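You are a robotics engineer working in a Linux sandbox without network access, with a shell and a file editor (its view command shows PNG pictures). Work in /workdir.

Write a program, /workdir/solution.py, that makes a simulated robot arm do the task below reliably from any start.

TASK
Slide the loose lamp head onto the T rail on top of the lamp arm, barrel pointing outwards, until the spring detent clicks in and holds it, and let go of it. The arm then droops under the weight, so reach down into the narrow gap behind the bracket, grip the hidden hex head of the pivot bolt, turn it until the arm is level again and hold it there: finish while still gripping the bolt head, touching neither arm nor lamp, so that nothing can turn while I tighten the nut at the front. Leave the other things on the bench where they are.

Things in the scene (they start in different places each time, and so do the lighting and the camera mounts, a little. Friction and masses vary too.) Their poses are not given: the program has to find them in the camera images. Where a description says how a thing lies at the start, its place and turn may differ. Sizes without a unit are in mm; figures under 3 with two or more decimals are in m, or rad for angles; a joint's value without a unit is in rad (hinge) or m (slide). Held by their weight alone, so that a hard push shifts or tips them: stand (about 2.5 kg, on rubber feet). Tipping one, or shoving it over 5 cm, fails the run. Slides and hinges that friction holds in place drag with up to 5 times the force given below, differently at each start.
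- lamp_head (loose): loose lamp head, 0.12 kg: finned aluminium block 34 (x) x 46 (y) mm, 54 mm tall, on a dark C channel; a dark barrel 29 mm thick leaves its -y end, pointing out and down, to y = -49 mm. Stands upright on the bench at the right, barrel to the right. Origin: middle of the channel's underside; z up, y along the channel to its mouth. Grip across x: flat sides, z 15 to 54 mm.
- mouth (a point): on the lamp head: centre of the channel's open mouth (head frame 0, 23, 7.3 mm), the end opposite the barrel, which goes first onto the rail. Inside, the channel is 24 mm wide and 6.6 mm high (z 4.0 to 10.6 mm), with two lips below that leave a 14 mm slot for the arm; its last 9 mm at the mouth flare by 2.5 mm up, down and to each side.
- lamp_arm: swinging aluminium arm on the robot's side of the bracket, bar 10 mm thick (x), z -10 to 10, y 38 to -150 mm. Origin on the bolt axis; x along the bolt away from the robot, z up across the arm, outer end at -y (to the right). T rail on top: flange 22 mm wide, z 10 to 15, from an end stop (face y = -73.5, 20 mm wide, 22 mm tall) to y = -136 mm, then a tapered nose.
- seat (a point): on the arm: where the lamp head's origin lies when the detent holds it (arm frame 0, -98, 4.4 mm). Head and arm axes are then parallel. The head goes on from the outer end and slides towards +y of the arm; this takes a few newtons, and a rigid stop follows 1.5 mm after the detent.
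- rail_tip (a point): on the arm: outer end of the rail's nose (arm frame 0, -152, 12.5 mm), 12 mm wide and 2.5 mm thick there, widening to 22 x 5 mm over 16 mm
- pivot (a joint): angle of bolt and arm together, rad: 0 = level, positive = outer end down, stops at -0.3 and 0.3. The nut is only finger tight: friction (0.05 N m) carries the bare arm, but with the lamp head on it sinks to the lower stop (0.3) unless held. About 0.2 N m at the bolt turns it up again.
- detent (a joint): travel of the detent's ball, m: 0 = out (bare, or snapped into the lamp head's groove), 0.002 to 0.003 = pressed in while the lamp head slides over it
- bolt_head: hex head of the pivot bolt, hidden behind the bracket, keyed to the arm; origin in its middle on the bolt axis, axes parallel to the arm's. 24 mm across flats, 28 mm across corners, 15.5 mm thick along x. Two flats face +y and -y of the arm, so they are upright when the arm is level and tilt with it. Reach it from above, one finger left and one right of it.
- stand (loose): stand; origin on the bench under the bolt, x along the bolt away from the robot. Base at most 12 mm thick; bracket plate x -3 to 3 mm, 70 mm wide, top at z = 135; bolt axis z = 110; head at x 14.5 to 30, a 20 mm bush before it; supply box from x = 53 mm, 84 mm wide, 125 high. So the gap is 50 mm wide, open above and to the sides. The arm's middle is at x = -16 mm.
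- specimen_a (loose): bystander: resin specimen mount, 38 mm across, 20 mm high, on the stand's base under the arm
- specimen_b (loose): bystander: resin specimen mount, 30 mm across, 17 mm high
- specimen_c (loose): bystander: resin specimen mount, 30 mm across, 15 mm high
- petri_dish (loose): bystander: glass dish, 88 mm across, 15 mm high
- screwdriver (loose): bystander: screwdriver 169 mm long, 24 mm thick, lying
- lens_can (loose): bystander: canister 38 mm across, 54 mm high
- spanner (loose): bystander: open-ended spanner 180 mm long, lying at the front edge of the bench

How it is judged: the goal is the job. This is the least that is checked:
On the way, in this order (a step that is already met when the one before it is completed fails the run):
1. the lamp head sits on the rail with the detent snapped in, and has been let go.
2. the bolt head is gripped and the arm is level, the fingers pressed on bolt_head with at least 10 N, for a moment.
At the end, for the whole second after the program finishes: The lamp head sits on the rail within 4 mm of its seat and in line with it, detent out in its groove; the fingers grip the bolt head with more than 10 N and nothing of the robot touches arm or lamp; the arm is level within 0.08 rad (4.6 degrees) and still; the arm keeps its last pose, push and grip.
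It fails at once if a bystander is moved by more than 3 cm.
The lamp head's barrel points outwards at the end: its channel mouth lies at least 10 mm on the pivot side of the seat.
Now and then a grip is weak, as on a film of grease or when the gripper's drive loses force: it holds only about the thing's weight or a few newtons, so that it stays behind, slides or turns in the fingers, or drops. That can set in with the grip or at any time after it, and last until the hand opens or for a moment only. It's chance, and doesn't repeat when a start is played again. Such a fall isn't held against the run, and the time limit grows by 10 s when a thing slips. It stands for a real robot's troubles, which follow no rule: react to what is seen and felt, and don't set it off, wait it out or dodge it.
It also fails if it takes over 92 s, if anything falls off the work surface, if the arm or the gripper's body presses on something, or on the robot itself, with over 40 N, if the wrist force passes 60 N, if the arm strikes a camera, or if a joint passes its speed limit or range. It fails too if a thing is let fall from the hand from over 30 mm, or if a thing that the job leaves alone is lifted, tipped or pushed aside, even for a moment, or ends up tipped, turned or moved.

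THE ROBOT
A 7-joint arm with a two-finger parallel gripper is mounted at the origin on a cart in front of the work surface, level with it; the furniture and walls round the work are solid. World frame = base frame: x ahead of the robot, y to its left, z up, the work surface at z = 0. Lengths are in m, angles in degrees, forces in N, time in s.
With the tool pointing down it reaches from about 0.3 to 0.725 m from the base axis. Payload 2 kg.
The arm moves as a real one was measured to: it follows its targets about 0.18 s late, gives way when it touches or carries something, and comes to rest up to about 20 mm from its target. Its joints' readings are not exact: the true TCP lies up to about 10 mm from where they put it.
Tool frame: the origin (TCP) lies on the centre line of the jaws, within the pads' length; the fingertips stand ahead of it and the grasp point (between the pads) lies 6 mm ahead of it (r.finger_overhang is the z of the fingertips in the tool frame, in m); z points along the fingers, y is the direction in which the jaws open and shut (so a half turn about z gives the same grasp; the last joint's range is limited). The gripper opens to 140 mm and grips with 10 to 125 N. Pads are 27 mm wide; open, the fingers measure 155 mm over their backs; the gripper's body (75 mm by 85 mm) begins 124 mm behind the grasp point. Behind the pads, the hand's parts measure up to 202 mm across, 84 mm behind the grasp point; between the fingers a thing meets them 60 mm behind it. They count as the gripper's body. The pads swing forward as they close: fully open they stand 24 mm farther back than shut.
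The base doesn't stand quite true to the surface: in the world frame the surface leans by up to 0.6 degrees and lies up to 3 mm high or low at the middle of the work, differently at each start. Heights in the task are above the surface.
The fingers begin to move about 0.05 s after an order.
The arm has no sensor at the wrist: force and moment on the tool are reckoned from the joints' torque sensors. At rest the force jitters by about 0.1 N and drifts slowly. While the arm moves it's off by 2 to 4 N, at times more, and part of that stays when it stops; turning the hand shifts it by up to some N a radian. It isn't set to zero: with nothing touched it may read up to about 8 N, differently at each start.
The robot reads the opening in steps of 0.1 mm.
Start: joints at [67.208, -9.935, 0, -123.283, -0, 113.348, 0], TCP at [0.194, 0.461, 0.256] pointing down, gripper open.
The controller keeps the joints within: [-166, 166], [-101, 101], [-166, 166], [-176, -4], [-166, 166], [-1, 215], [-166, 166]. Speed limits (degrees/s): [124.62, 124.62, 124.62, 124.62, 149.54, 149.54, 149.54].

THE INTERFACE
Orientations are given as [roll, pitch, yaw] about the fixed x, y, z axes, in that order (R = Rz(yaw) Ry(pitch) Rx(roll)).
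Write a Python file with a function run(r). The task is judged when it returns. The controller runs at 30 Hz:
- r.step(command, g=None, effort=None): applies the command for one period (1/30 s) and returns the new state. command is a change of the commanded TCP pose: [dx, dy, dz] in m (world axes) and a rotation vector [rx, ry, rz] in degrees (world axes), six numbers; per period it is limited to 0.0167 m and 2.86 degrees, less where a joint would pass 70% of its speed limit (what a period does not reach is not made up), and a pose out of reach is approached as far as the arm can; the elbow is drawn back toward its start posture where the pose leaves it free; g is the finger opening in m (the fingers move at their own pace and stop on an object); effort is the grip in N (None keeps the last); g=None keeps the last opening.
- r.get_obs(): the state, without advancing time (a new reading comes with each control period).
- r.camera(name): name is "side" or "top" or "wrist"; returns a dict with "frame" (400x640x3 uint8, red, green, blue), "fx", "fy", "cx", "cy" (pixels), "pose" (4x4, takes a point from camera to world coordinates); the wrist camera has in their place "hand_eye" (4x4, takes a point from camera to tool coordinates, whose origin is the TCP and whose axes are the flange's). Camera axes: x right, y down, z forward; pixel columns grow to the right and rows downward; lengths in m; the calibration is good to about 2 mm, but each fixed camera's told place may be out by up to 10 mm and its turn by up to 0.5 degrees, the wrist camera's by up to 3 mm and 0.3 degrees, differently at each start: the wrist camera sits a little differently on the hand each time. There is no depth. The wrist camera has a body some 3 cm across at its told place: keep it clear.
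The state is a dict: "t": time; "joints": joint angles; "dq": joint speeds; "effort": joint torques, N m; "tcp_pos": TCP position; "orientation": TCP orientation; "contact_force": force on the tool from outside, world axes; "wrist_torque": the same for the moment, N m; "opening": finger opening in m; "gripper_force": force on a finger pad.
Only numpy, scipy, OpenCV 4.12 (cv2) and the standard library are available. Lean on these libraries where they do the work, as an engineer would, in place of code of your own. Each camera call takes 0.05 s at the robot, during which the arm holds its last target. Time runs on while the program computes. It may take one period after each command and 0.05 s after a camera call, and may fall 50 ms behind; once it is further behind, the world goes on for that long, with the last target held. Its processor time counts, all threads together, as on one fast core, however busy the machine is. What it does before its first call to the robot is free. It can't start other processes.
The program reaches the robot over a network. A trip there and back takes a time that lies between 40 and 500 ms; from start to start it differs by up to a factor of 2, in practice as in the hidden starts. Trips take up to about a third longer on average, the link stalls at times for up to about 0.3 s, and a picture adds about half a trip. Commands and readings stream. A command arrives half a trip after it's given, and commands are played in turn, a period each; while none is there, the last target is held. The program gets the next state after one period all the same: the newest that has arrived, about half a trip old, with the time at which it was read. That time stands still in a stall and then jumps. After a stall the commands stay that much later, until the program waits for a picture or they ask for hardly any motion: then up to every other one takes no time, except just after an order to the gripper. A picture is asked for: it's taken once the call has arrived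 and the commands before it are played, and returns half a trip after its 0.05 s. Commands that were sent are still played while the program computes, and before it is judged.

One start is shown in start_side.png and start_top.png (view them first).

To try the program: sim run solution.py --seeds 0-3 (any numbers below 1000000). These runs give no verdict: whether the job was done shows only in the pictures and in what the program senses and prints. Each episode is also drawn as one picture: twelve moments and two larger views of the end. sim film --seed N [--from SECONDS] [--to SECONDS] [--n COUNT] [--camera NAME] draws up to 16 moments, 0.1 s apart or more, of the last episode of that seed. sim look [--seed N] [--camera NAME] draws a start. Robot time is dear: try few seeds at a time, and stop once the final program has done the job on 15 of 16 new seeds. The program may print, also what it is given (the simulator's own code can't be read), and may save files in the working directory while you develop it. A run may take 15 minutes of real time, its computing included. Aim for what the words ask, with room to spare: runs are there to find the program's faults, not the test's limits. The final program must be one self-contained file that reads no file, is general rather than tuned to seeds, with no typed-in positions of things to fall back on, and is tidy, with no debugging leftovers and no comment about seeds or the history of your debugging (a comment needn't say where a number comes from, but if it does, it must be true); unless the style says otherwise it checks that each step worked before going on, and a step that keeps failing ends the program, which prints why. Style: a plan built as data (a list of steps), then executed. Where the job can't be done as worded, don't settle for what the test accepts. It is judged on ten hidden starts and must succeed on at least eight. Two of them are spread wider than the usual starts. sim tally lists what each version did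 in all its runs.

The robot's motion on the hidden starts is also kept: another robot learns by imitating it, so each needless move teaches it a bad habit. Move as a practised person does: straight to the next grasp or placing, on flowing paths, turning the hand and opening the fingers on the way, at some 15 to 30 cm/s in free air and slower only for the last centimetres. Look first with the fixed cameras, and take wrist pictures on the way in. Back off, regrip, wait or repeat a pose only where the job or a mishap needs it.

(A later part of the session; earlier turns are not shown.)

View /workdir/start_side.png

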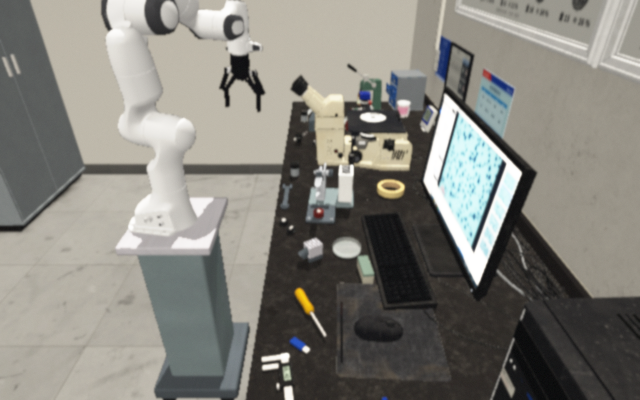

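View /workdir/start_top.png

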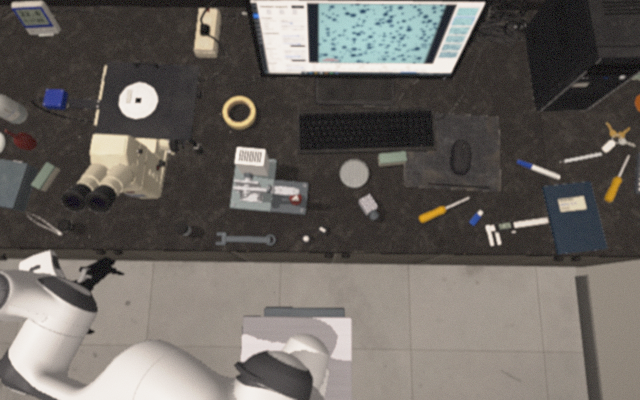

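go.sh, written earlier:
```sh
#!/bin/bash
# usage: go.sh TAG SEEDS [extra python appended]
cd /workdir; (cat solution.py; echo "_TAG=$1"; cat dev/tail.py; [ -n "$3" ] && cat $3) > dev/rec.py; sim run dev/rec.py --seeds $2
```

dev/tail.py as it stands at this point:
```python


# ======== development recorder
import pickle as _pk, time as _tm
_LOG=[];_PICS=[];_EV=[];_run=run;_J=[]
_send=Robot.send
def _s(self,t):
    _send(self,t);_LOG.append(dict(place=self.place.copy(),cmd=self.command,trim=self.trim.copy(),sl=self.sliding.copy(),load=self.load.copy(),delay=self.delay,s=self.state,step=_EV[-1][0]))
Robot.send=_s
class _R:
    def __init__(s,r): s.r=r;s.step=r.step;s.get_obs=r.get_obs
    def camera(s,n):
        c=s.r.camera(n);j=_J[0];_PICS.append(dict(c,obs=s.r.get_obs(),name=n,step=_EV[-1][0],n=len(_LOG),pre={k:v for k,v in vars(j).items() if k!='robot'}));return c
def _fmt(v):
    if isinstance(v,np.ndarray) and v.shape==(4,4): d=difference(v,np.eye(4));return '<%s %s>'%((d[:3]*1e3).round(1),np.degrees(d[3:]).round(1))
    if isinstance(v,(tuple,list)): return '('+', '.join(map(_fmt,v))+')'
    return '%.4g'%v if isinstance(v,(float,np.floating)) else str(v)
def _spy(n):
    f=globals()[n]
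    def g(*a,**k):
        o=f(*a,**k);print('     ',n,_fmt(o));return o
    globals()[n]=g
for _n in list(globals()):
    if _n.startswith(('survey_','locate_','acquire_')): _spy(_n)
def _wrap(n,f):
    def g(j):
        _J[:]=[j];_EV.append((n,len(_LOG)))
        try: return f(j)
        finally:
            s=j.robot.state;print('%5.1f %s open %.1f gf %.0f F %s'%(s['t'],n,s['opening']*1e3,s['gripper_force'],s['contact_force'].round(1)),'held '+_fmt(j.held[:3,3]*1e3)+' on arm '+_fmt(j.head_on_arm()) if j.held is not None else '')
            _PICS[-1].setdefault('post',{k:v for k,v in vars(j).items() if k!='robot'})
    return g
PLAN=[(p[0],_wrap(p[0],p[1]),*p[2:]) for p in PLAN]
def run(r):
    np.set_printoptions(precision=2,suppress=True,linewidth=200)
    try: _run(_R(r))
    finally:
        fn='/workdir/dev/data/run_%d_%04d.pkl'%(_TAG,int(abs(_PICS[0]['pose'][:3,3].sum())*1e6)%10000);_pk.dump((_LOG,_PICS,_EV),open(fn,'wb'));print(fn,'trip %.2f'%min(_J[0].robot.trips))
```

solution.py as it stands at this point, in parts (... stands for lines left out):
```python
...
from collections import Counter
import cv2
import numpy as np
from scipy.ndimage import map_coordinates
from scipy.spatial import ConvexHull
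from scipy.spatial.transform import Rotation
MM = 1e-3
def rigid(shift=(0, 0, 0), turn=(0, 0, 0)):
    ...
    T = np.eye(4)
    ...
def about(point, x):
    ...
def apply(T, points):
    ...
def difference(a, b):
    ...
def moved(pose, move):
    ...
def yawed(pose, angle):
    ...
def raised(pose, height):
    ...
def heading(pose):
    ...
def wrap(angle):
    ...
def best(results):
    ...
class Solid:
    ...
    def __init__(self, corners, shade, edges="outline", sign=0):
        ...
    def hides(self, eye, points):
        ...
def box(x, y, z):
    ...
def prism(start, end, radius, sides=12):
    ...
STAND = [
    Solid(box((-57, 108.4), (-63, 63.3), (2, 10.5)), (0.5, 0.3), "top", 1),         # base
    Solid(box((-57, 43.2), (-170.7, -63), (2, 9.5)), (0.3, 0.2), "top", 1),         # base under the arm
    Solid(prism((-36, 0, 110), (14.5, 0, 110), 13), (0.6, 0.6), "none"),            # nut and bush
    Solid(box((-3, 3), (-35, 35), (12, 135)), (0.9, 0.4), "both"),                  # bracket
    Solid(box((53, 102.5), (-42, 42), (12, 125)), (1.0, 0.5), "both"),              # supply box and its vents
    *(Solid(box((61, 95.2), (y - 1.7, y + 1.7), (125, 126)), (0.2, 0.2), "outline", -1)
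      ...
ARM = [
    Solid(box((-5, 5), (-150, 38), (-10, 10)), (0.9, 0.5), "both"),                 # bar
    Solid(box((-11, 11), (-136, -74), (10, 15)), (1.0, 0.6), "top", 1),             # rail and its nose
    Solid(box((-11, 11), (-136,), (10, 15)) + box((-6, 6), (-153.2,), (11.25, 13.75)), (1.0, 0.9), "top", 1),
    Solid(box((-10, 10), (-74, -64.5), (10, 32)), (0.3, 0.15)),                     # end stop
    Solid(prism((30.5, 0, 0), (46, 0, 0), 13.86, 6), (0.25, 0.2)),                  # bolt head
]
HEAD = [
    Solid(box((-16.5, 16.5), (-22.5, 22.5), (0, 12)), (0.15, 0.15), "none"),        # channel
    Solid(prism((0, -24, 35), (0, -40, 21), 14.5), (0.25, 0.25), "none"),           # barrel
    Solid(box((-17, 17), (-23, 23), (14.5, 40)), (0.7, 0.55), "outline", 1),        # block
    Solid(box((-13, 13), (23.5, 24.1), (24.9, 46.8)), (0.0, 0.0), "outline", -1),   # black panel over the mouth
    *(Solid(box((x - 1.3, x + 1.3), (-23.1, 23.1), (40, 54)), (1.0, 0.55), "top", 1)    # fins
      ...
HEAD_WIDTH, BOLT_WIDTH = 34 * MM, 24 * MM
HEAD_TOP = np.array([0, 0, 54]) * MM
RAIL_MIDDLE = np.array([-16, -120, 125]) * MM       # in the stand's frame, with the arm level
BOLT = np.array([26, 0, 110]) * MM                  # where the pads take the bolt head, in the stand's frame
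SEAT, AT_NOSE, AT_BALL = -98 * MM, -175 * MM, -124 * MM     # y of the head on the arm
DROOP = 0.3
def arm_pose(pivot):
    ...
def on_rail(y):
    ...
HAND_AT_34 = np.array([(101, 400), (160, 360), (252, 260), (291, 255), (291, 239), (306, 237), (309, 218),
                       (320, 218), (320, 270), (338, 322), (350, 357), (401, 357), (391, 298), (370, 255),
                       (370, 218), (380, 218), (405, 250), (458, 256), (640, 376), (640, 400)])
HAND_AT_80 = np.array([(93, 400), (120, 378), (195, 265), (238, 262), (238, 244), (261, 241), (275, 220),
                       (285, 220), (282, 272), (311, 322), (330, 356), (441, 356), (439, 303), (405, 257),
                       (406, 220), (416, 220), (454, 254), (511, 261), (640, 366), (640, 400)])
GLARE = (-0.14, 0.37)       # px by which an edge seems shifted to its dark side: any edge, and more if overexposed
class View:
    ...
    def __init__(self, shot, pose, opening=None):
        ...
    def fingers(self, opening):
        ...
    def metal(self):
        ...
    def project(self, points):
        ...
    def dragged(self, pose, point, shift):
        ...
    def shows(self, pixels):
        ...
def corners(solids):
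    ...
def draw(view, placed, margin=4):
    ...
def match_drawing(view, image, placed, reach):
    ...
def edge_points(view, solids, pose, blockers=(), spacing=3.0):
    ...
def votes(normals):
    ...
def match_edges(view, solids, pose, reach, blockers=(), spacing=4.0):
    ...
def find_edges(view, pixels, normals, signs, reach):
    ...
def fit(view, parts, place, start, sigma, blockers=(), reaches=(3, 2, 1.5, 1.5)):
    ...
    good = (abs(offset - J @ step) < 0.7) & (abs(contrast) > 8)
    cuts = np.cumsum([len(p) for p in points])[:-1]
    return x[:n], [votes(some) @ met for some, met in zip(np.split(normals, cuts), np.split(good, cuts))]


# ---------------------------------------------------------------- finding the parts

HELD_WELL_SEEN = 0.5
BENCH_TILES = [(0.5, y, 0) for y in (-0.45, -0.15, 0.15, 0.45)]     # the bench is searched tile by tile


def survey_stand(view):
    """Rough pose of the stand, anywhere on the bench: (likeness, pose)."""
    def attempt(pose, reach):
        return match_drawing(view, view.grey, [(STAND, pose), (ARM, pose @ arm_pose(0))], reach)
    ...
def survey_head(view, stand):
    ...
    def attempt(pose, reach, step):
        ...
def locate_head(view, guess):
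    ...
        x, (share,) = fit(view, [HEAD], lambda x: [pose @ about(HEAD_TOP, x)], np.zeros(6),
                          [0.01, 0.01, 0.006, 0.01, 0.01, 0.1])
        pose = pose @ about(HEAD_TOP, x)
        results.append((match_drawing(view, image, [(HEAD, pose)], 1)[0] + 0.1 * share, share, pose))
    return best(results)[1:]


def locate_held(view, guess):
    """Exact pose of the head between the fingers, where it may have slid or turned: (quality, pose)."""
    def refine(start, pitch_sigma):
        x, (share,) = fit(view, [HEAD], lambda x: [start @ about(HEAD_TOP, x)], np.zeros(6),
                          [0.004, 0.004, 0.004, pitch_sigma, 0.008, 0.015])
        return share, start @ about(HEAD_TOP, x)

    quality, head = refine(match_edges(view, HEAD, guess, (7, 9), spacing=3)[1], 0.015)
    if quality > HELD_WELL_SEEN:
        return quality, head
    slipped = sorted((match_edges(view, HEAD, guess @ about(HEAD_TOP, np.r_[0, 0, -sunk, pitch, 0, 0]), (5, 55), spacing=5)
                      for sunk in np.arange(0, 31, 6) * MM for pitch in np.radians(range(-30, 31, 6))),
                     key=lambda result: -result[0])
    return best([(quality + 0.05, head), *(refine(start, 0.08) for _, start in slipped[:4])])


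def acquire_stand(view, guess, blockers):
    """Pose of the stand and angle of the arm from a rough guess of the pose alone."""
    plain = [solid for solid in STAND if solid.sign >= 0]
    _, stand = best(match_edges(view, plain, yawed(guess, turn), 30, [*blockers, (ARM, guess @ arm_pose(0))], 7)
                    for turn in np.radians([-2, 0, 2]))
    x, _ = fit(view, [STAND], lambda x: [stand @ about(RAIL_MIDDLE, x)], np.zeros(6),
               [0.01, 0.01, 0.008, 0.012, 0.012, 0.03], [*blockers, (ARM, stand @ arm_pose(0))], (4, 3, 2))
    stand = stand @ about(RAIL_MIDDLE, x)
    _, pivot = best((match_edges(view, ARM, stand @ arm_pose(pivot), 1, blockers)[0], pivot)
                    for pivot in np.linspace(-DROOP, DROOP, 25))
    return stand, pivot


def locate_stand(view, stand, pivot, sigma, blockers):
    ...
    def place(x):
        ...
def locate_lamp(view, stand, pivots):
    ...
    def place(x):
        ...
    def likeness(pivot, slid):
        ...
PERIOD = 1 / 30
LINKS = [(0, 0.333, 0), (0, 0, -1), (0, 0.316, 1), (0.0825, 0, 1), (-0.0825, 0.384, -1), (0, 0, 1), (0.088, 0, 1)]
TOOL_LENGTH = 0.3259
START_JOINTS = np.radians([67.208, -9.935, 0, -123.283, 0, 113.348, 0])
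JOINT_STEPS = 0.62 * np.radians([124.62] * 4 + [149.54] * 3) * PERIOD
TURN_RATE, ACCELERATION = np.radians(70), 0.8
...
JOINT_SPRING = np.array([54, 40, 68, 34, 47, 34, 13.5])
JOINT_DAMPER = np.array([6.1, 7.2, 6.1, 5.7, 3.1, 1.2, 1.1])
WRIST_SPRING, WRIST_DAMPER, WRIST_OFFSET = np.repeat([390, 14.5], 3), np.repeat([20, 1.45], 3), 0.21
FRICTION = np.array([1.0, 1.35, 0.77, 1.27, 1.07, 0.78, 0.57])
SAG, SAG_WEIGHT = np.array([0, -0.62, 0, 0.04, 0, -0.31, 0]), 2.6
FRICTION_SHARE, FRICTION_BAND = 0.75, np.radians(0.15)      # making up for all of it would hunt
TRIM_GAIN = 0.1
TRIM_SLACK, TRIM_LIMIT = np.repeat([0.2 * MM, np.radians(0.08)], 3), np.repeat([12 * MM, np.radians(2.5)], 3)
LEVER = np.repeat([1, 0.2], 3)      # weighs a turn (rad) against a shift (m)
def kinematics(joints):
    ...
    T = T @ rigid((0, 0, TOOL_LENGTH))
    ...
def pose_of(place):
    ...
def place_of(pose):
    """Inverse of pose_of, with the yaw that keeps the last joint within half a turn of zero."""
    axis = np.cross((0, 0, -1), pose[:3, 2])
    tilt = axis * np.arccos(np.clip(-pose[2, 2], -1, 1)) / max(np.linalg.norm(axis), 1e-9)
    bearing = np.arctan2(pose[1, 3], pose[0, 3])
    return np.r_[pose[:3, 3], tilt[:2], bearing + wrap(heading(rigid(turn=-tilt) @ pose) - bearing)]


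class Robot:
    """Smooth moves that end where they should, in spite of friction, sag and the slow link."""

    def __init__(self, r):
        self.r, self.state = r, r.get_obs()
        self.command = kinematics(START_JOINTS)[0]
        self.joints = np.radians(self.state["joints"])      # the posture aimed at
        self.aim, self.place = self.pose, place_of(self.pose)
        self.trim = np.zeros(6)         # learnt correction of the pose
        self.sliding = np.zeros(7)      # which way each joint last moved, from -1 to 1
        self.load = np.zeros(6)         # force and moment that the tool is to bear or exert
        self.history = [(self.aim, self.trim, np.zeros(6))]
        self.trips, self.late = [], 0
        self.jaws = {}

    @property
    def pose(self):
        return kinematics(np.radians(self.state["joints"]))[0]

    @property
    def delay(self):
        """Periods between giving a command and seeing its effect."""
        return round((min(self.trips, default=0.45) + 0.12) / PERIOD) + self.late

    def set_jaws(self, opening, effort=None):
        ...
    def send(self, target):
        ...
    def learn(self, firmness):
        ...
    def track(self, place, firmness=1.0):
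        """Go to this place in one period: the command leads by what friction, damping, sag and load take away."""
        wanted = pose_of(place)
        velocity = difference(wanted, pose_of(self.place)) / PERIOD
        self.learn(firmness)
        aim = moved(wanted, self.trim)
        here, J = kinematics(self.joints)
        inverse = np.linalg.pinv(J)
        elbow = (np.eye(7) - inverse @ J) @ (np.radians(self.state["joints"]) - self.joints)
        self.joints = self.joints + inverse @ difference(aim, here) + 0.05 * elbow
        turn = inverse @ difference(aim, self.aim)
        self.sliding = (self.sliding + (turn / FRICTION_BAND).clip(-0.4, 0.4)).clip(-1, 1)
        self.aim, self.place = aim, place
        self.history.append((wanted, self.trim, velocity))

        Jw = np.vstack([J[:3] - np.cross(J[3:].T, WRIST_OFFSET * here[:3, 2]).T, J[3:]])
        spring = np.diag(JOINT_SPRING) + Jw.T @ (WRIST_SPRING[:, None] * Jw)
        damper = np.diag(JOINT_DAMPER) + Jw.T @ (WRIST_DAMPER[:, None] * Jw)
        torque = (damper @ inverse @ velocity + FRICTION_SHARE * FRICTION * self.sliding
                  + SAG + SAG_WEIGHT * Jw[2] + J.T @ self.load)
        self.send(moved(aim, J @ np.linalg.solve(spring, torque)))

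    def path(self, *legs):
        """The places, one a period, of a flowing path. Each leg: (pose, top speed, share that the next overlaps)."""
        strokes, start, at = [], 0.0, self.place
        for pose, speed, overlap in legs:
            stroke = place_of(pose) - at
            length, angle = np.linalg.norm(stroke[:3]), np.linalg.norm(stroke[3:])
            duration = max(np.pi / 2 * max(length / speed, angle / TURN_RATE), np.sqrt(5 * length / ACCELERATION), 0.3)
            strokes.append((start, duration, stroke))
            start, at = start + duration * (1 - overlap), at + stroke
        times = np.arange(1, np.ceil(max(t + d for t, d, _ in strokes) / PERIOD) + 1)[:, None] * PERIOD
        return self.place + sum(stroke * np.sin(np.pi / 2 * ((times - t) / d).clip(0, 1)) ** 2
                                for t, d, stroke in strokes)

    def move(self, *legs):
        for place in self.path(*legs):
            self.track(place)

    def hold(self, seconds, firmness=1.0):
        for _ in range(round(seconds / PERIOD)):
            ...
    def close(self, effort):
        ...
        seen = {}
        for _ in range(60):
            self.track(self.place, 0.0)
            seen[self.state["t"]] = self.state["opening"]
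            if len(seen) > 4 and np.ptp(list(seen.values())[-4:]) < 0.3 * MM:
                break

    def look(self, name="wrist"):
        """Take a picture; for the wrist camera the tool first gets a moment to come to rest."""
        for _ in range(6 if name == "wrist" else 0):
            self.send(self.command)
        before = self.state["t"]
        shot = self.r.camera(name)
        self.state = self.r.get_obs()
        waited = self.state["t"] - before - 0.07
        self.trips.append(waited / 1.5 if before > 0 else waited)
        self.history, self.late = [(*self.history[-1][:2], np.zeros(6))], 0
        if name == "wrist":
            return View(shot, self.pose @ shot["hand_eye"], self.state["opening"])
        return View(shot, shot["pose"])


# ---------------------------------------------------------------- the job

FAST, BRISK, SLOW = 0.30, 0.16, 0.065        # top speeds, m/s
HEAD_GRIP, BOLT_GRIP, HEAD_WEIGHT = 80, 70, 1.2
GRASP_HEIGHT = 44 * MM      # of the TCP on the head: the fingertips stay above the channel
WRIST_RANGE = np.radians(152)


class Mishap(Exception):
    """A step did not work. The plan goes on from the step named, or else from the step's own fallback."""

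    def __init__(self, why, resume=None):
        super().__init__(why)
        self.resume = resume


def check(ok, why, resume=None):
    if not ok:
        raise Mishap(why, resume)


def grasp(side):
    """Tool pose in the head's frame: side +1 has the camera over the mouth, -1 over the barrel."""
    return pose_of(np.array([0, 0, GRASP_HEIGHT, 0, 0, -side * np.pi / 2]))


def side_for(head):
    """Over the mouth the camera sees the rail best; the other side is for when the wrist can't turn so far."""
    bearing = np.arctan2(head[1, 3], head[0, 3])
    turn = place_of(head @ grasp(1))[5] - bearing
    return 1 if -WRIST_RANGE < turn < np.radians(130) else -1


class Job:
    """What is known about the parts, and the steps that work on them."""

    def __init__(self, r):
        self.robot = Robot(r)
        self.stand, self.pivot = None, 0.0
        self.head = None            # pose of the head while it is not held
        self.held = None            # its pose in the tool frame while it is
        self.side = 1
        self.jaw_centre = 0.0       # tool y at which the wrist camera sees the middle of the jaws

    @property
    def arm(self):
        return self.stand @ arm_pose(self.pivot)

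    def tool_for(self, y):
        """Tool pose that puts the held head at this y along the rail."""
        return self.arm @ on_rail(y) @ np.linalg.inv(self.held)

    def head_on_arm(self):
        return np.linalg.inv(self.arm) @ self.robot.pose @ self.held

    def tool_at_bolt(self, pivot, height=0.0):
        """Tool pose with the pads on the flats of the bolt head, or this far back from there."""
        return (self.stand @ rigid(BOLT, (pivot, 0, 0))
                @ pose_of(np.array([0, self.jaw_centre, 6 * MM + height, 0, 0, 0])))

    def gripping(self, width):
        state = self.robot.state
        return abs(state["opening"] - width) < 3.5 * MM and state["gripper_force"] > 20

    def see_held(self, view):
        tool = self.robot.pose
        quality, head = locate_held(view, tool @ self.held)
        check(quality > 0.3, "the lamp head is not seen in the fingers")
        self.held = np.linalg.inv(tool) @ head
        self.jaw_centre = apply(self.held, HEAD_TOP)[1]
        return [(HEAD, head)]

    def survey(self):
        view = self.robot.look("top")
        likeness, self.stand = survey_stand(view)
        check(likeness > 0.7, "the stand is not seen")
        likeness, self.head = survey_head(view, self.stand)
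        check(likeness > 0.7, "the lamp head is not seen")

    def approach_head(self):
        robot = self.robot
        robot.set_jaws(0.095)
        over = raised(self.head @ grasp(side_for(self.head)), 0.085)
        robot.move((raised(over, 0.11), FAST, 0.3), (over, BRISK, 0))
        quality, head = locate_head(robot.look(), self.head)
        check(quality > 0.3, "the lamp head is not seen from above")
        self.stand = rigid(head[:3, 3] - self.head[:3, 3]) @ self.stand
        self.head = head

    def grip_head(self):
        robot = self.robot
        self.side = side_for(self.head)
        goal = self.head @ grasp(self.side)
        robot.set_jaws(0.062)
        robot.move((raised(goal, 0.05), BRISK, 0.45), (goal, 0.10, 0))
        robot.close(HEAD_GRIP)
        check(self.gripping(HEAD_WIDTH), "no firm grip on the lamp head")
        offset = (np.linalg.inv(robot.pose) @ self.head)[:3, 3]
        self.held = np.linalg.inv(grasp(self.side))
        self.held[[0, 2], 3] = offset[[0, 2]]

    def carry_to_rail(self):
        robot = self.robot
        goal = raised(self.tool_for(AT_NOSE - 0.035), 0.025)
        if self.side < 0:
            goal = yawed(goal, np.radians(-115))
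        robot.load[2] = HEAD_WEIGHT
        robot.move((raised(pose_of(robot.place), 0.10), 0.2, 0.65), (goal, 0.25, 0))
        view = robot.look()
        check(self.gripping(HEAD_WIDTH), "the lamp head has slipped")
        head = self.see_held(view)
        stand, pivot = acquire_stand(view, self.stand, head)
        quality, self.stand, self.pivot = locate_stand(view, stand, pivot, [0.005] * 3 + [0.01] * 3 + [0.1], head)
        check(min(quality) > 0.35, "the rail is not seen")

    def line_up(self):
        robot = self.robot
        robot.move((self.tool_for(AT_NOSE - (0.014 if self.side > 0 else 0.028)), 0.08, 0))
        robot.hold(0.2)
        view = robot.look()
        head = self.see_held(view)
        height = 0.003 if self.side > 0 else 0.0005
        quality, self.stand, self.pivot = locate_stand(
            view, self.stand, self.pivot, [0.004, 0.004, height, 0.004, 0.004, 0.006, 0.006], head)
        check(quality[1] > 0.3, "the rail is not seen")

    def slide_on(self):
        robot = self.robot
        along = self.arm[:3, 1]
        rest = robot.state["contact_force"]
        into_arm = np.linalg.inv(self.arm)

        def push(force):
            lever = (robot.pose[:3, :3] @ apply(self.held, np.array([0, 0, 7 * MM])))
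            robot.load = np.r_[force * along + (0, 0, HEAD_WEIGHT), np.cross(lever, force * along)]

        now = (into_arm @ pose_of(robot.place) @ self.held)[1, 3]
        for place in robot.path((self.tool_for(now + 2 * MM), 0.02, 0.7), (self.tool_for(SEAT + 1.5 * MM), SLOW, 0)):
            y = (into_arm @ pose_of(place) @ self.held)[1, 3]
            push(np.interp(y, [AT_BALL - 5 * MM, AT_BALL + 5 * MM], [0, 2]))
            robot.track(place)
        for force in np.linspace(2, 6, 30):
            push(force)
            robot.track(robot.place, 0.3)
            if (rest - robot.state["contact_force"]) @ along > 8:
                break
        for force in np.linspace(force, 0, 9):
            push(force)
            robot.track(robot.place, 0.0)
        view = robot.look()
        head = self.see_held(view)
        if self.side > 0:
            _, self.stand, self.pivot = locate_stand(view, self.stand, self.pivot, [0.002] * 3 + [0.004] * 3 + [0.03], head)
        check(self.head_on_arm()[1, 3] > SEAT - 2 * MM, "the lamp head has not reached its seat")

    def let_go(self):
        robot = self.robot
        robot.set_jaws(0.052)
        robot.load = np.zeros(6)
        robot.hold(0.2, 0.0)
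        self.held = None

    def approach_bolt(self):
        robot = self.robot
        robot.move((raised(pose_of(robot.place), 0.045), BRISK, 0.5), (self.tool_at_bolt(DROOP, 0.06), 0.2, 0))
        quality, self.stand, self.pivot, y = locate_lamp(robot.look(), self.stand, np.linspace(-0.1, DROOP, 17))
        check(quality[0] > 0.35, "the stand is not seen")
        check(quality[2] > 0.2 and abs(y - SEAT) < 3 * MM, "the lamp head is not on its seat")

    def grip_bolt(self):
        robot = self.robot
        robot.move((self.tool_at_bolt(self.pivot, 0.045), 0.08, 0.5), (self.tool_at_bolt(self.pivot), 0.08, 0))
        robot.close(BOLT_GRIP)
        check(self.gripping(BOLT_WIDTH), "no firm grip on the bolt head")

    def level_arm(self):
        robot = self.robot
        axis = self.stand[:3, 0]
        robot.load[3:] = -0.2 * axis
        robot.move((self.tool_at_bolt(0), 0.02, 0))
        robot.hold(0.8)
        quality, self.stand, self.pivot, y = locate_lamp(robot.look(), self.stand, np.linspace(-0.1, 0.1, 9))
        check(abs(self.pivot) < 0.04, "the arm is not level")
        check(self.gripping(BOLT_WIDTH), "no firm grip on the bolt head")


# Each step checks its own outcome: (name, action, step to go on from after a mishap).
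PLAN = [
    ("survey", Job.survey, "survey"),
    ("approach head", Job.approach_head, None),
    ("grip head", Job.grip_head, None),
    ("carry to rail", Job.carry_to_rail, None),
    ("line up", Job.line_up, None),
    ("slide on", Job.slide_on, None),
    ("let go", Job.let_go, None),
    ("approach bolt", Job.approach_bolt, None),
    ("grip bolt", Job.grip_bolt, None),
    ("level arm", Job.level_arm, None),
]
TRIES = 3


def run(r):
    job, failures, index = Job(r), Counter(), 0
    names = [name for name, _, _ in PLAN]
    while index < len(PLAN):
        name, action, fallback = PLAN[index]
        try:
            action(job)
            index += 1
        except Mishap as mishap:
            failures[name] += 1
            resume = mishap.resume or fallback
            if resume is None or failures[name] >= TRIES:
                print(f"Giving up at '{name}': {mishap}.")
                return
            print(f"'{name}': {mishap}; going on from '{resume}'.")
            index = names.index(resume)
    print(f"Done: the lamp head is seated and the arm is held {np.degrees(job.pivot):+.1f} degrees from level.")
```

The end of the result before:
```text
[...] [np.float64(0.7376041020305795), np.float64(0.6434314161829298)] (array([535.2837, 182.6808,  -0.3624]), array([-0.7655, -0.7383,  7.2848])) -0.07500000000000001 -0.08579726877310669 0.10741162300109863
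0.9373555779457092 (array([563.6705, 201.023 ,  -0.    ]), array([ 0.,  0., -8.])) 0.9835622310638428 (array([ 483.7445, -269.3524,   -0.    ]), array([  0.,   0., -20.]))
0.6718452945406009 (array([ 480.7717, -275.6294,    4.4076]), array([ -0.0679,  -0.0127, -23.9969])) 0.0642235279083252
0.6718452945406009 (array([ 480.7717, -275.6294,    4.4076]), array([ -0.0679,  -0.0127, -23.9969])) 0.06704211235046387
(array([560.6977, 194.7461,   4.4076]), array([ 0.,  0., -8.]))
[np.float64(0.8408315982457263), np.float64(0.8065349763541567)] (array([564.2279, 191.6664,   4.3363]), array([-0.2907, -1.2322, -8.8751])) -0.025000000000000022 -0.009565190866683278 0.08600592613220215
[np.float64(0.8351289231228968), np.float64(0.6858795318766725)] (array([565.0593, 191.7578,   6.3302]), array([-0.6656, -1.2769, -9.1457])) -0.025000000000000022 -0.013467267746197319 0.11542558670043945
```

```bash
cd /workdir; cat > dev/ed.py <<'E'
s=open('/workdir/solution.py').read()
def rep(a,b):
    global s
    assert s.count(a)==1,(s.count(a),a)
    s=s.replace(a,b)
def between(a,b,new):
    global s
    i=s.index(a);j=s.index(b,i) if b else len(s);s=s[:i]+new+s[j:]
def save(): open('/workdir/solution.py','w').write(s)
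E
python3 - <<'E'
exec(open('dev/ed.py').read())
between('def locate_held(','def acquire_stand(','''def locate_held(view, guess):
    """Exact pose of the head between the fingers, where it may have slid or turned: (quality, pose)."""
    def refine(start, pitch_sigma):
        x, (share,) = fit(view, [HEAD], lambda x: [start @ about(HEAD_TOP, x)], np.zeros(6),
                          [0.004, 0.004, 0.004, pitch_sigma, 0.008, 0.015])
        return share, start @ about(HEAD_TOP, x)

    def slipped(depths, pitches, reach, count):
        starts = [match_edges(view, HEAD, guess @ about(HEAD_TOP, np.r_[0, 0, -depth * MM, np.radians(pitch), 0, 0]),
                              (6, reach)) for depth in depths for pitch in pitches]
        return best(refine(start, 0.08) for _, start in sorted(starts, key=lambda result: -result[0])[:count])

    quality, head = refine(match_edges(view, HEAD, guess, (7, 9))[1], 0.015)
    if quality > 0.5:
        other_quality, other = slipped([0], [-12, -6, 6, 12], 9, 1)
    else:
        other_quality, other = slipped(range(0, 31, 6), range(-30, 31, 6), 55, 4)
    return (other_quality, other) if other_quality > quality + 0.07 else (quality, head)


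''')
rep("HELD_WELL_SEEN = 0.5\n","")
between('''    def move(self, *legs):''','''    def hold(''','''    def move(self, *legs, watch=lambda: None):
        for place in self.path(*legs):
            self.track(place)
            watch()

''')
rep('''    @property
    def delay(self):''','''    @property
    def target(self):
        return pose_of(self.place)

    @property
    def delay(self):''')
rep("difference(wanted, pose_of(self.place))","difference(wanted, self.target)")
rep('''    def look(self, name="wrist"):''','''    def open(self, opening, seconds=0.2):
        """Open the jaws, and give them this long for it."""
        self.set_jaws(opening)
        self.load = np.zeros(6)
        self.hold(seconds, 0.0)

    def look(self, name="wrist"):''')
between('# ---------------------------------------------------------------- the job',None,'''# ---------------------------------------------------------------- the job

FAST, BRISK, SLOW = 0.30, 0.16, 0.065       # top speeds, m/s
HEAD_GRIP, BOLT_GRIP, FIRM = 80, 70, 25     # N on a pad
HEAD_WEIGHT, MOST_PUSH = 1.2, 7.0           # N; a much harder push would tip the stand
HEAD_CLEARANCE, BOLT_CLEARANCE = 62 * MM, 52 * MM       # openings of the jaws
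GRASP_HEIGHT = 44 * MM                      # of the TCP on the head: the fingertips stay above the channel
LEVEL = 0.035                               # rad


class Mishap(Exception):
    """A step did not work. The remedy is a key of REMEDIES."""

    def __init__(self, why, remedy):
        super().__init__(why)
        self.remedy = remedy


def check(ok, why, remedy):
    if not ok:
        raise Mishap(why, remedy)


def grasp(side):
    """Tool pose in the head's frame: side +1 has the camera over the mouth, -1 over the barrel."""
    return pose_of(np.array([0, 0, GRASP_HEIGHT, 0, 0, -side * np.pi / 2]))


def side_for(head, slack=0):
    """Over the mouth the camera sees the rail best; the other side is for when the wrist can't turn so far."""
    turn = np.degrees(place_of(head @ grasp(1))[5] - np.arctan2(head[1, 3], head[0, 3]))
    return 1 if -145 - slack < turn < 135 + slack else -1


class Job:
    """What is known about the parts, and the steps that work on them."""

    def __init__(self, r):
        self.robot = Robot(r)
        self.stand, self.pivot = None, 0.0
        self.head = None            # pose of the head where it last stood free
        self.held = None            # its pose in the tool frame while it is gripped
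        self.side = 1
        self.jaw_centre = 0.0       # tool y at which the wrist camera sees the middle of the jaws

    @property
    def arm(self):
        return self.stand @ arm_pose(self.pivot)

    def tool_for(self, y):
        """Tool pose that puts the held head at this y along the rail."""
        return self.arm @ on_rail(y) @ np.linalg.inv(self.held)

    def head_y(self, tool):
        """Where along the rail the held head is for this tool pose."""
        return (np.linalg.inv(self.arm) @ tool @ self.held)[1, 3]

    def tool_at_bolt(self, pivot, back=0.0):
        """Tool pose with the pads on the flats of the bolt head, or this far back from there."""
        return self.stand @ rigid(BOLT, (pivot, 0, 0)) @ pose_of(np.array([0, self.jaw_centre, 6 * MM + back, 0, 0, 0]))

    def between_fingers(self, width):
        return abs(self.robot.state["opening"] + MM - width) < 3 * MM

    def grip_is_firm(self):
        return self.robot.state["gripper_force"] > FIRM

    def feel_head(self):
        check(self.robot.state["opening"] > HEAD_WIDTH - 6 * MM, "the lamp head has left the fingers", "find head")
        check(self.grip_is_firm(), "the grip on the lamp head has weakened", "set head down")

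    def see_held(self, view, remedy):
        """Measure the head's pose in the hand. Returns it as a blocker for other fits, and whether it has slipped."""
        tool = self.robot.pose
        quality, head = locate_held(view, tool @ self.held)
        check(quality > 0.3, "the lamp head is not seen in the fingers", remedy)
        before, self.held = self.held, np.linalg.inv(tool) @ head
        self.jaw_centre = apply(self.held, HEAD_TOP)[1]
        slip = difference(self.held, before)
        return [(HEAD, head)], np.hypot(slip[0], slip[2]) > 5 * MM or abs(slip[4]) > np.radians(5)

    def push(self, force):
        """Bear the head's weight and push its channel along the rail."""
        force = force * self.arm[:3, 1]
        lever = self.robot.target[:3, :3] @ apply(self.held, np.array([0, 0, 7 * MM]))
        self.robot.load = np.r_[force + (0, 0, HEAD_WEIGHT), np.cross(lever, force)]

    # The steps of the plan

    def survey(self):
        view = self.robot.look("top")
        likeness, self.stand = survey_stand(view)
        check(likeness > 0.7, "the stand is not seen", "survey again")
        likeness, self.head = survey_head(view, self.stand)
        check(likeness > 0.7, "the lamp head is not seen", "survey again")
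        self.side = side_for(self.head)

    def approach_head(self):
        robot = self.robot
        robot.set_jaws(0.095)
        over = raised(self.head @ grasp(self.side), 0.085)
        robot.move((raised(over, max(0.0, robot.place[2] - over[2, 3] - 0.02)), FAST, 0.35), (over, BRISK, 0))
        quality, head = locate_head(robot.look(), self.head)
        check(quality > 0.3, "the lamp head is not seen from above", "find head")
        self.stand = rigid(head[:3, 3] - self.head[:3, 3]) @ self.stand     # the top camera's error is much the same
        self.head, self.side = head, side_for(head, 10 * self.side)

    def reach_head(self):
        goal = self.head @ grasp(self.side)
        self.robot.set_jaws(HEAD_CLEARANCE)
        self.robot.move((raised(goal, 0.05), BRISK, 0.45), (goal, 0.10, 0))

    def grip_head(self):
        self.robot.close(HEAD_GRIP)
        check(self.between_fingers(HEAD_WIDTH), "the fingers have missed the lamp head", "find head")
        check(self.grip_is_firm(), "the grip on the lamp head is weak", "regrip head")
        self.held = np.linalg.inv(grasp(self.side))
        self.held[[0, 2], 3] = (np.linalg.inv(self.robot.pose) @ self.head)[[0, 2], 3]

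    def carry_to_rail(self):
        robot = self.robot
        goal = raised(self.tool_for(AT_NOSE - 0.035), 0.025)
        if self.side < 0:
            goal = yawed(goal, np.radians(-115))    # part of the turn is left, so that the hand hides nothing yet
        self.push(0)
        robot.move((raised(robot.target, 0.10), 0.2, 0.65), (goal, 0.25, 0), watch=self.feel_head)

    def sight_rail(self):
        view = self.robot.look()
        self.feel_head()
        head, slipped = self.see_held(view, "set head down")
        check(not slipped, "the lamp head has slipped in the fingers", "set head down")
        stand, pivot = acquire_stand(view, self.stand, head)
        quality, stand, pivot = locate_stand(view, stand, pivot, [0.005] * 3 + [0.01] * 3 + [0.1], head)
        check(min(quality) > 0.35, "the rail is not seen", "sight rail again")
        self.stand, self.pivot = stand, pivot

    def line_up(self):
        robot = self.robot
        robot.move((self.tool_for(AT_NOSE - (0.016 if self.side > 0 else 0.028)), 0.08, 0), watch=self.feel_head)
        robot.hold(0.2)
        view = robot.look()
        self.feel_head()
        head, slipped = self.see_held(view, "set head down")
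        check(not slipped, "the lamp head has slipped in the fingers", "set head down")
        height = 0.003 if self.side > 0 else 0.0005
        quality, stand, pivot = locate_stand(view, self.stand, self.pivot,
                                             [0.004, 0.004, height, 0.004, 0.004, 0.006, 0.006], head)
        check(quality[1] > 0.25, "the rail is not seen", "sight rail again")
        self.stand, self.pivot = stand, pivot

    def slide_on(self):
        robot = self.robot
        at_rest = robot.state["contact_force"]
        start = self.tool_for(self.head_y(robot.target) + 2 * MM)
        for place in robot.path((start, 0.02, 0.5), (self.tool_for(SEAT + MM), SLOW, 0)):
            self.push(np.interp(self.head_y(pose_of(place)), [AT_BALL - 5 * MM, AT_BALL + 5 * MM], [0, 2]))
            robot.track(place)
        for force in np.linspace(2, MOST_PUSH, 30):
            self.push(force)
            robot.track(robot.place, 0.3)
            felt = (at_rest - robot.state["contact_force"]) @ self.arm[:3, 1]
            if felt > MOST_PUSH or self.head_y(robot.pose) > SEAT + 6 * MM:
                break
        for force in np.linspace(force, 0, 7):
            self.push(force)
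            robot.track(robot.place, 0.0)

    def confirm_seat(self):
        view = self.robot.look()
        check(self.robot.state["opening"] > HEAD_WIDTH - 6 * MM, "the lamp head has left the fingers", "inspect lamp")
        head, slipped = self.see_held(view, "inspect lamp")
        if self.side > 0:
            _, self.stand, self.pivot = locate_stand(view, self.stand, self.pivot,
                                                     [0.002] * 3 + [0.004] * 3 + [0.03], head)
        y = self.head_y(self.robot.pose)
        check(y > AT_NOSE + 0.025, "the lamp head has not gone onto the rail", "back off")
        check(y > SEAT - 2.5 * MM, "the lamp head has stopped short of its seat",
              "regrip on rail" if slipped or not self.grip_is_firm() else "push again")

    def let_go(self):
        self.robot.open(BOLT_CLEARANCE)
        self.held = None

    def approach_bolt(self):
        robot = self.robot
        robot.move((raised(robot.target, 0.045), BRISK, 0.5), (self.tool_at_bolt(DROOP, 0.06), 0.2, 0))

    def sight_bolt(self):
        view = self.robot.look()
        quality, stand, pivot, y = locate_lamp(view, self.stand, np.linspace(-0.1, DROOP, 17))
        check(quality[0] > 0.3, "the stand is not seen", "sight bolt again")
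        self.stand, self.pivot = stand, pivot
        check(quality[2] > 0.25, "the lamp head is not on the rail", "find head")
        self.head = self.arm @ on_rail(y)
        check(y > SEAT - 4 * MM, "the lamp head is short of its seat", "take head on rail")

    def reach_bolt(self):
        robot = self.robot
        back = min(0.045, np.linalg.norm(difference(robot.target, self.tool_at_bolt(self.pivot))[:3]))
        robot.move((self.tool_at_bolt(self.pivot, back), 0.08, 0.5), (self.tool_at_bolt(self.pivot), 0.08, 0))

    def grip_bolt(self):
        self.robot.close(BOLT_GRIP)
        check(self.between_fingers(BOLT_WIDTH) and self.grip_is_firm(), "no firm grip on the bolt head", "regrip bolt")

    def level_arm(self):
        robot = self.robot
        robot.load[3:] = -0.2 * self.stand[:3, 0]
        turn = self.stand @ about(BOLT, np.r_[0, 0, 0, -self.pivot, 0, 0]) @ np.linalg.inv(self.stand)
        robot.move((turn @ robot.pose, SLOW, 0), turn_rate=np.radians(25))
        robot.hold(0.5)

    def confirm_level(self):
        view = self.robot.look()
        check(self.between_fingers(BOLT_WIDTH) and self.grip_is_firm(), "the grip on the bolt head has weakened",
              "regrip bolt")
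        quality, stand, pivot, _ = locate_lamp(view, self.stand, np.linspace(-0.1, DROOP, 17))
        check(min(quality[0], quality[2]) > 0.25, "the lamp arm is not seen", "confirm level again")
        self.stand, self.pivot = stand, pivot
        check(abs(pivot) < LEVEL, "the arm is not level", "level again")

    # The steps of the remedies

    def release_head(self):
        self.robot.open(HEAD_CLEARANCE, 0.4)
        self.held = None

    def put_head_back(self):
        robot = self.robot
        goal = self.head @ np.linalg.inv(self.held)
        robot.move((raised(goal, max(0.0, robot.place[2] - goal[2, 3] - 0.02)), 0.25, 0.55), (goal, 0.12, 0))
        robot.hold(0.3, 0.0)

    def search_head(self):
        raise SystemExit

    def back_off(self):
        robot = self.robot
        self.push(0)
        clear = self.tool_for(AT_NOSE - 0.035)
        robot.move((clear, SLOW, 0.2), (yawed(raised(clear, 0.025), np.radians(-115) * (self.side < 0)), SLOW, 0))

    def renew_grip(self):
        """Open the jaws just long enough to take a fresh hold, before the arm can sink away."""
        self.robot.open(HEAD_WIDTH + 8 * MM, 0.13)
        self.robot.close(HEAD_GRIP)

    def take_head_on_rail(self):
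        robot = self.robot
        self.side = 1
        goal = self.head @ grasp(self.side)
        robot.move((goal @ rigid((0, 0, -0.055)), BRISK, 0.15), (goal, SLOW, 0))

    def release_bolt(self):
        self.robot.open(BOLT_CLEARANCE, 0.5)


PLAN = [
    Job.survey, Job.approach_head, Job.reach_head, Job.grip_head,
    Job.carry_to_rail, Job.sight_rail, Job.line_up, Job.slide_on, Job.confirm_seat, Job.let_go,
    Job.approach_bolt, Job.sight_bolt, Job.reach_bolt, Job.grip_bolt, Job.level_arm, Job.confirm_level,
]

# What to do after a mishap: some extra steps, then the plan again from the step named last.
REMEDIES = {
    "survey again": [Job.survey],
    "find head": [Job.release_head, Job.search_head, Job.approach_head],
    "regrip head": [Job.release_head, Job.grip_head],
    "set head down": [Job.put_head_back, Job.release_head, Job.approach_head],
    "sight rail again": [Job.back_off, Job.sight_rail],
    "back off": [Job.back_off, Job.sight_rail],
    "push again": [Job.slide_on],
    "regrip on rail": [Job.renew_grip, Job.confirm_seat],
    "inspect lamp": [Job.let_go],
    "take head on rail": [Job.take_head_on_rail, Job.grip_head, Job.slide_on],
    "sight bolt again": [Job.sight_bolt],
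    "regrip bolt": [Job.release_bolt, Job.sight_bolt],
    "level again": [Job.level_arm],
    "confirm level again": [Job.confirm_level],
}
TRIES = 3


def run(r):
    job, used, steps = Job(r), Counter(), list(PLAN)
    while steps:
        step = steps.pop(0)
        try:
            step(job)
        except Mishap as mishap:
            used[mishap.remedy] += 1
            if used[mishap.remedy] > TRIES:
                print(f"Giving up in {step.__name__}: {mishap}, and '{mishap.remedy}' has not helped.")
                return
            print(f"{step.__name__}: {mishap}; remedy: {mishap.remedy}.")
            *extra, resume = REMEDIES[mishap.remedy]
            steps = extra + PLAN[PLAN.index(resume):]
    print(f"Done: the lamp head is seated and the arm is held {np.degrees(job.pivot):+.1f} degrees from level.")
''')
rep("def path(self, *legs):","def path(self, *legs, turn_rate=TURN_RATE):")
rep("angle / TURN_RATE","angle / turn_rate")
rep("def move(self, *legs, watch=lambda: None):\n        for place in self.path(*legs):","def move(self, *legs, turn_rate=TURN_RATE, watch=lambda: None):\n        for place in self.path(*legs, turn_rate=turn_rate):")
save()
t=open('dev/tail.py').read()
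t=t.replace("PLAN=[(p[0],_wrap(p[0],p[1]),*p[2:]) for p in PLAN]","_W={f:_wrap(f.__name__,f) for f in set(PLAN).union(*REMEDIES.values())}\nfor _f in _W: _W[_f].__name__=_f.__name__\nPLAN=[_W[f] for f in PLAN];REMEDIES={k:[_W[f] for f in v] for k,v in REMEDIES.items()}")
t=t.replace("_fmt(j.head_on_arm())","_fmt(np.linalg.inv(j.arm)@j.robot.pose@j.held)")
t=t.replace("            s=j.robot.state;print(","            s=j.robot.state\n            if n.startswith(('grip','sight','line','confirm','search','renew')): print(")
open('dev/tail.py','w').write(t)
E
sed -i "s/'line up'/'line_up'/" dev/rv.py; dev/go.sh 2 1-3; dev/go.sh 2 30
```

```text
seed 1: ran (28.66 s, 1.07 s of it while the program computed)
  peaks (forces smoothed over 0.04 s; joint_speed as a share of its limit): {'wrist_N': 8.14, 'joint_speed': 0.63}
  printed:
          survey_stand (0.9273, <[521.6 201.9  -0. ] [0. 0. 8.]>)
          survey_head (0.9744, <[ 495.2 -380.9   -0. ] [  0.   0. 120.]>)
          locate_head (0.6421, <[ 507.5 -401.3    5.3] [ -0.    0.1 117.6]>)
      8.3 grip_head open 31.8 gf 81 F [-3.4 -4.1 -2.3] held [-2.66 -0.   41.53] on arm <[ -92.  -571.5 -110. ] [ -0.1  -1.  110.2]>
          locate_held (0.7844, <[542.5 -27.9 146.5] [1.  0.9 8.3]>)
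          acquire_stand (<[535.7 181.6  -2.3] [-1.3 -0.8  7.1]>, -0.075)
          locate_stand ((0.8317, 0.8639), <[535.4 181.7  -1.5] [-1.  -0.8  7.2]>, -0.07076)
     12.0 sight_rail open 31.8 gf 81 F [-7.8  2.7 -2.9] held [-3.43  3.29 41.94] on arm <[  -1.4 -213.3   19.4] [6.2 1.5 1.1]>
          locate_held (0.7378, <[538.7  -7.5 130.4] [-5.  -0.2  6.9]>)
          locate_stand ((0.7669, 0.7233), <[536.7 182.1   0.6] [-1.  -1.   7.1]>, -0.0762)
     14.0 line_up open 31.8 gf 81 F [-7.7  5.6 -3.8] held [-3.72  3.51 42.47] on arm <[  -3.6 -191.3    2.3] [ 0.3  1.1 -0.2]>
          locate_held (0.6702, <[529.7  85.7 125. ] [-5.8 -1.4  7.2]>)
          locate_stand ((0.8289, 0.5907), <[536.7 183.6   1.9] [-0.8 -0.9  7.2]>, -0.04337)
     18.6 confirm_seat open 31.8 gf 81 F [-8.5  4.1 -2. ] held [-3.27  3.54 42.03] on arm <[ -1.3 -98.5   7.7] [-2.5 -0.2  0.1]>
          locate_lamp ((0.7494, 0.4399, 0.7364), <[537.1 181.5   0.5] [-0.9 -0.7  7.1]>, 0.2953, -0.09961)
     22.3 sight_bolt open 52.0 gf 0 F [-5.3 -4.5 -2.6] 
     24.3 grip_bolt open 21.2 gf 70 F [-6.6 -4.  -0.4] 
          locate_lamp ((0.7701, 0.5245, 0.5866), <[538.8 184.2   2.9] [-0.6 -1.2  7.3]>, -0.006991, -0.09987)
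     26.9 confirm_level open 21.2 gf 70 F [-4.8 -2.2 -0.3] 
    Done: the lamp head is seated and the arm is held -0.4 degrees from level.
    /workdir/dev/data/run_2_5836.pkl trip 0.44
seed 2: ran (26.03 s, 1.07 s of it while the program computed)
  peaks (forces smoothed over 0.04 s; joint_speed as a share of its limit): {'wrist_N': 6.93, 'joint_speed': 0.53}
  printed:
          survey_stand (0.9111, <[567.1 129.4  -0. ] [ 0.  0. -6.]>)
          survey_head (0.9689, <[ 524.4 -285.8   -0. ] [  0.   0. -10.]>)
          locate_head (0.5987, <[ 518.4 -291.9    2.1] [  0.1  -0.  -14.5]>)
      7.8 grip_head open 31.8 gf 81 F [-4.   1.1 -5.5] held [ 1.19 -0.   41.52] on arm <[  16.8 -417.4 -110. ] [ 0.3  0.1 -8.2]>
          locate_held (0.7138, <[523.6 -79.5 142.2] [-0.2 -0.  -5.8]>)
          acquire_stand (<[566.8 117.5  -0.3] [-0.5 -1.8 -7.8]>, 0)
          locate_stand ((0.7991, 0.7971), <[566.7 117.5   0.1] [-0.4 -1.6 -7.8]>, -0.0112)
     10.3 sight_rail open 31.8 gf 81 F [-3.4 -0.3 -5.5] held [ 1.99  0.09 44.11] on arm <[   3.9 -202.1   29.1] [0.8 1.6 2. ]>
          locate_held (0.6714, <[521.  -68.5 116.1] [-1.1 -1.3 -7.7]>)
          locate_stand ((0.7633, 0.808), <[567.2 119.2   1.1] [-0.4 -1.7 -7.6]>, -0.01107)
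     12.2 line_up open 31.8 gf 81 F [-2.8  0.1 -4.1] held [ 2.04  0.06 44.5 ] on arm <[  -1.4 -192.7    2.6] [-0.1  0.3 -0. ]>
          locate_held (0.6514, <[534.7  25.6 117.7] [-1.6 -1.8 -7.6]>)
          locate_stand ((0.7798, 0.5525), <[567.2 119.8   2.6] [-0.4 -1.6 -7.8]>, 0.01288)
     16.9 confirm_seat open 31.8 gf 81 F [-3.9  0.1 -5.2] held [ 2.51  0.08 44.14] on arm <[ -0.1 -98.2   6.4] [-1.9 -0.3  0.2]>
          locate_lamp ((0.785, 0.5212, 0.6991), <[565.7 122.3   2.4] [-0.2 -1.1 -7.7]>, 0.1139, -0.09915)
     20.4 sight_bolt open 52.0 gf 0 F [-3.1 -2.7 -4.7] 
     22.4 grip_bolt open 21.4 gf 69 F [-3.2 -3.8 -3.2] 
          locate_lamp ((0.8255, 0.6204, 0.5801), <[567.4 123.1   3.6] [-0.1 -1.6 -7.7]>, 0.0123, -0.09936)
     24.2 confirm_level open 21.4 gf 69 F [-3.2 -1.3 -2.4] 
    Done: the lamp head is seated and the arm is held +0.7 degrees from level.
    /workdir/dev/data/run_2_1810.pkl trip 0.40
seed 3: ran (24.76 s, 1.05 s of it while the program computed)
  peaks (forces smoothed over 0.04 s; joint_speed as a share of its limit): {'wrist_N': 8.95, 'joint_speed': 0.54}
  printed:
          survey_stand (0.9304, <[496.6 123.6  -0. ] [0. 0. 2.]>)
          survey_head (0.9724, <[ 507.1 -314.2   -0. ] [0. 0. 0.]>)
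          locate_head (0.5936, <[ 507.2 -312.5    1.9] [-0.1 -0.1 -2.6]>)
      7.3 grip_head open 31.8 gf 81 F [-0.6 -3.  -1.1] held [ 0.65 -0.   41.6 ] on arm <[  11.7 -438.  -110. ] [ 0.  -0.1 -4.4]>
          locate_held (0.6593, <[487.3 -81.4 145.1] [-0.1  0.   2.3]>)
          acquire_stand (<[504.5 126.2  -2.2] [-1.6 -1.1  0.6]>, 0)
          locate_stand ((0.8946, 0.6715), <[504.3 126.3  -1.9] [-1.  -1.7  0.7]>, -0.02891)
      9.7 sight_rail open 31.8 gf 81 F [-0.  -3.  -0.9] held [ 0.48  0.75 40.86] on arm <[   0.6 -210.8   27.9] [2.6 1.6 1.6]>
          locate_held (0.6561, <[486.8 -60.9 120.6] [-2.6 -1.5  0.8]>)
          locate_stand ((0.6649, 0.6765), <[505.  127.4  -0.2] [-0.7 -1.7  0.8]>, -0.0316)
     11.4 line_up open 31.8 gf 81 F [-0.9 -2.9 -1.8] held [ 0.44  0.76 40.75] on arm <[  -1.1 -189.6    3.2] [-0.2  0.2  0.1]>
          locate_held (0.5558, <[485.8  31.8 119.6] [-2.8 -1.9  0.6]>)
          locate_stand ((0.7771, 0.5878), <[504.9 128.4   1.3] [-0.8 -1.7  0.7]>, -0.00571)
     15.8 confirm_seat open 31.8 gf 81 F [ 0.  -3.8 -0.7] held [ 1.04  0.79 40.88] on arm <[ -0.8 -98.    7. ] [-1.6 -0.1 -0. ]>
          locate_lamp ((0.759, 0.6945, 0.5952), <[503.1 126.2   0.6] [-0.8 -1.9  0.5]>, 0.2885, -0.09981)
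     19.1 sight_bolt open 52.0 gf 0 F [ 1.4 -1.7 -0.1] 
     20.9 grip_bolt open 21.2 gf 70 F [ 0.7 -1.5  1.3] 
          locate_lamp ((0.7151, 0.5786, 0.5287), <[504.5 129.8   2.8] [-0.5 -2.2  0.8]>, 0.003503, -0.09979)
     23.1 confirm_level open 21.2 gf 70 F [ 2.6 -0.7  1.7] 
    Done: the lamp head is seated and the arm is held +0.2 degrees from level.
    /workdir/dev/data/run_2_0818.pkl trip 0.23
seed 1 drawn, picture: /workdir/pics/film_8_1.png
seed 2 drawn, picture: /workdir/pics/film_8_2.png
seed 3 drawn, picture: /workdir/pics/film_8_3.png
3 run
seed 30: ran (26.4 s, 3.26 s of it while the program computed)
  peaks (forces smoothed over 0.04 s; joint_speed as a share of its limit): {'wrist_N': 20.48, 'joint_speed': 0.57}
  printed:
          survey_stand (0.9153, <[497.4 129.4  -0. ] [0. 0. 2.]>)
          survey_head (0.9652, <[ 520.8 -238.4    0. ] [  -0.   -0. -100.]>)
          locate_head (0.619, <[ 531.7 -240.9    0.5] [-0.7  0.5 77.3]>)
      7.0 grip_head open 32.1 gf 81 F [ 2.7 -2.1  2.1] held [-0.42 -0.   41.61] on arm <[  26.9 -366.8 -110. ] [-0.5  0.3 75.4]>
          locate_held (0.4262, <[499.1 -84.2 144.8] [-0.8 -0.   2.3]>)
          acquire_stand (<[515.4 129.5  -3.9] [-1.  -1.6  1.1]>, -0.1)
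          locate_stand ((0.8271, 0.88), <[515.4 129.5  -3.6] [-1.  -1.4  1.1]>, -0.07079)
      9.7 sight_rail open 32.1 gf 81 F [ 3.7 -5.5  2.2] held [ 1.98  0.8  39.88] on arm <[  -0.8 -217.8   19.9] [4.3 1.4 1.2]>
          locate_held (0.4947, <[498.9 -55.4 127.5] [-5.2 -1.   1.2]>)
          locate_stand ((0.6801, 0.6748), <[516.4 130.2  -2. ] [-1.  -1.6  1.1]>, -0.06873)
     11.8 line_up open 32.1 gf 81 F [ 2.9 -5.3  2. ] held [ 2.04  1.13 39.78] on arm <[  -1.5 -188.3    3.7] [-0.2  0.7  0.2]>
          locate_held (0.4715, <[498.4  14.4 124.8] [-5.4 -1.9  0.8]>)
          locate_stand ((0.7468, 0.57), <[516.9 131.6  -0.4] [-0.9 -1.6  1. ]>, -0.05054)
     15.8 confirm_seat open 32.1 gf 82 F [  0.1 -17.8   7.8] held [ 2.07  1.14 39.4 ] on arm <[  -1.  -119.4    7.8] [-1.6 -0.2 -0.2]>
    confirm_seat: the lamp head has stopped short of its seat; remedy: push again.
          locate_held (0.4514, <[498.1  19.  124.6] [-4.5 -1.9  0.7]>)
          locate_stand ((0.7582, 0.5923), <[516.9 135.2  -0.5] [-0.8 -1.6  0.1]>, -0.03604)
     18.7 confirm_seat open 32.1 gf 82 F [  1.2 -15.6   8. ] held [ 1.86  1.08 39.51] on arm <[   0.6 -118.3    9.7] [-1.6 -0.3  0.7]>
    confirm_seat: the lamp head has stopped short of its seat; remedy: push again.
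          locate_held (0.4456, <[497.7  18.7 121. ] [-3.  -1.7 -0.1]>)
          locate_stand ((0.7787, 0.6075), <[516.6 135.4  -1. ] [-0.8 -1.6  0. ]>, -0.01879)
     21.6 confirm_seat open 32.1 gf 82 F [  0.6 -16.6  10.2] held [ 1.97  0.95 39.51] on arm <[   0.4 -118.5    8.6] [-1.2 -0.2 -0.1]>
    confirm_seat: the lamp head has stopped short of its seat; remedy: push again.
          locate_held (0.4722, <[497.7  18.6 118.4] [-1.8 -1.7  0. ]>)
          locate_stand ((0.7485, 0.586), <[516.3 135.3  -0.7] [-0.8 -1.6  0.1]>, -0.009048)
     24.5 confirm_seat open 32.1 gf 82 F [  0.2 -16.4  10.6] held [ 1.88  0.9  39.71] on arm <[   0.4 -118.4    6.8] [-0.4 -0.2 -0.1]>
    Giving up in confirm_seat: the lamp head has stopped short of its seat, and 'push again' has not helped.
    /workdir/dev/data/run_2_5571.pkl trip 0.26
seed 30 drawn, picture: /workdir/pics/film_9_30.png
1 run
```

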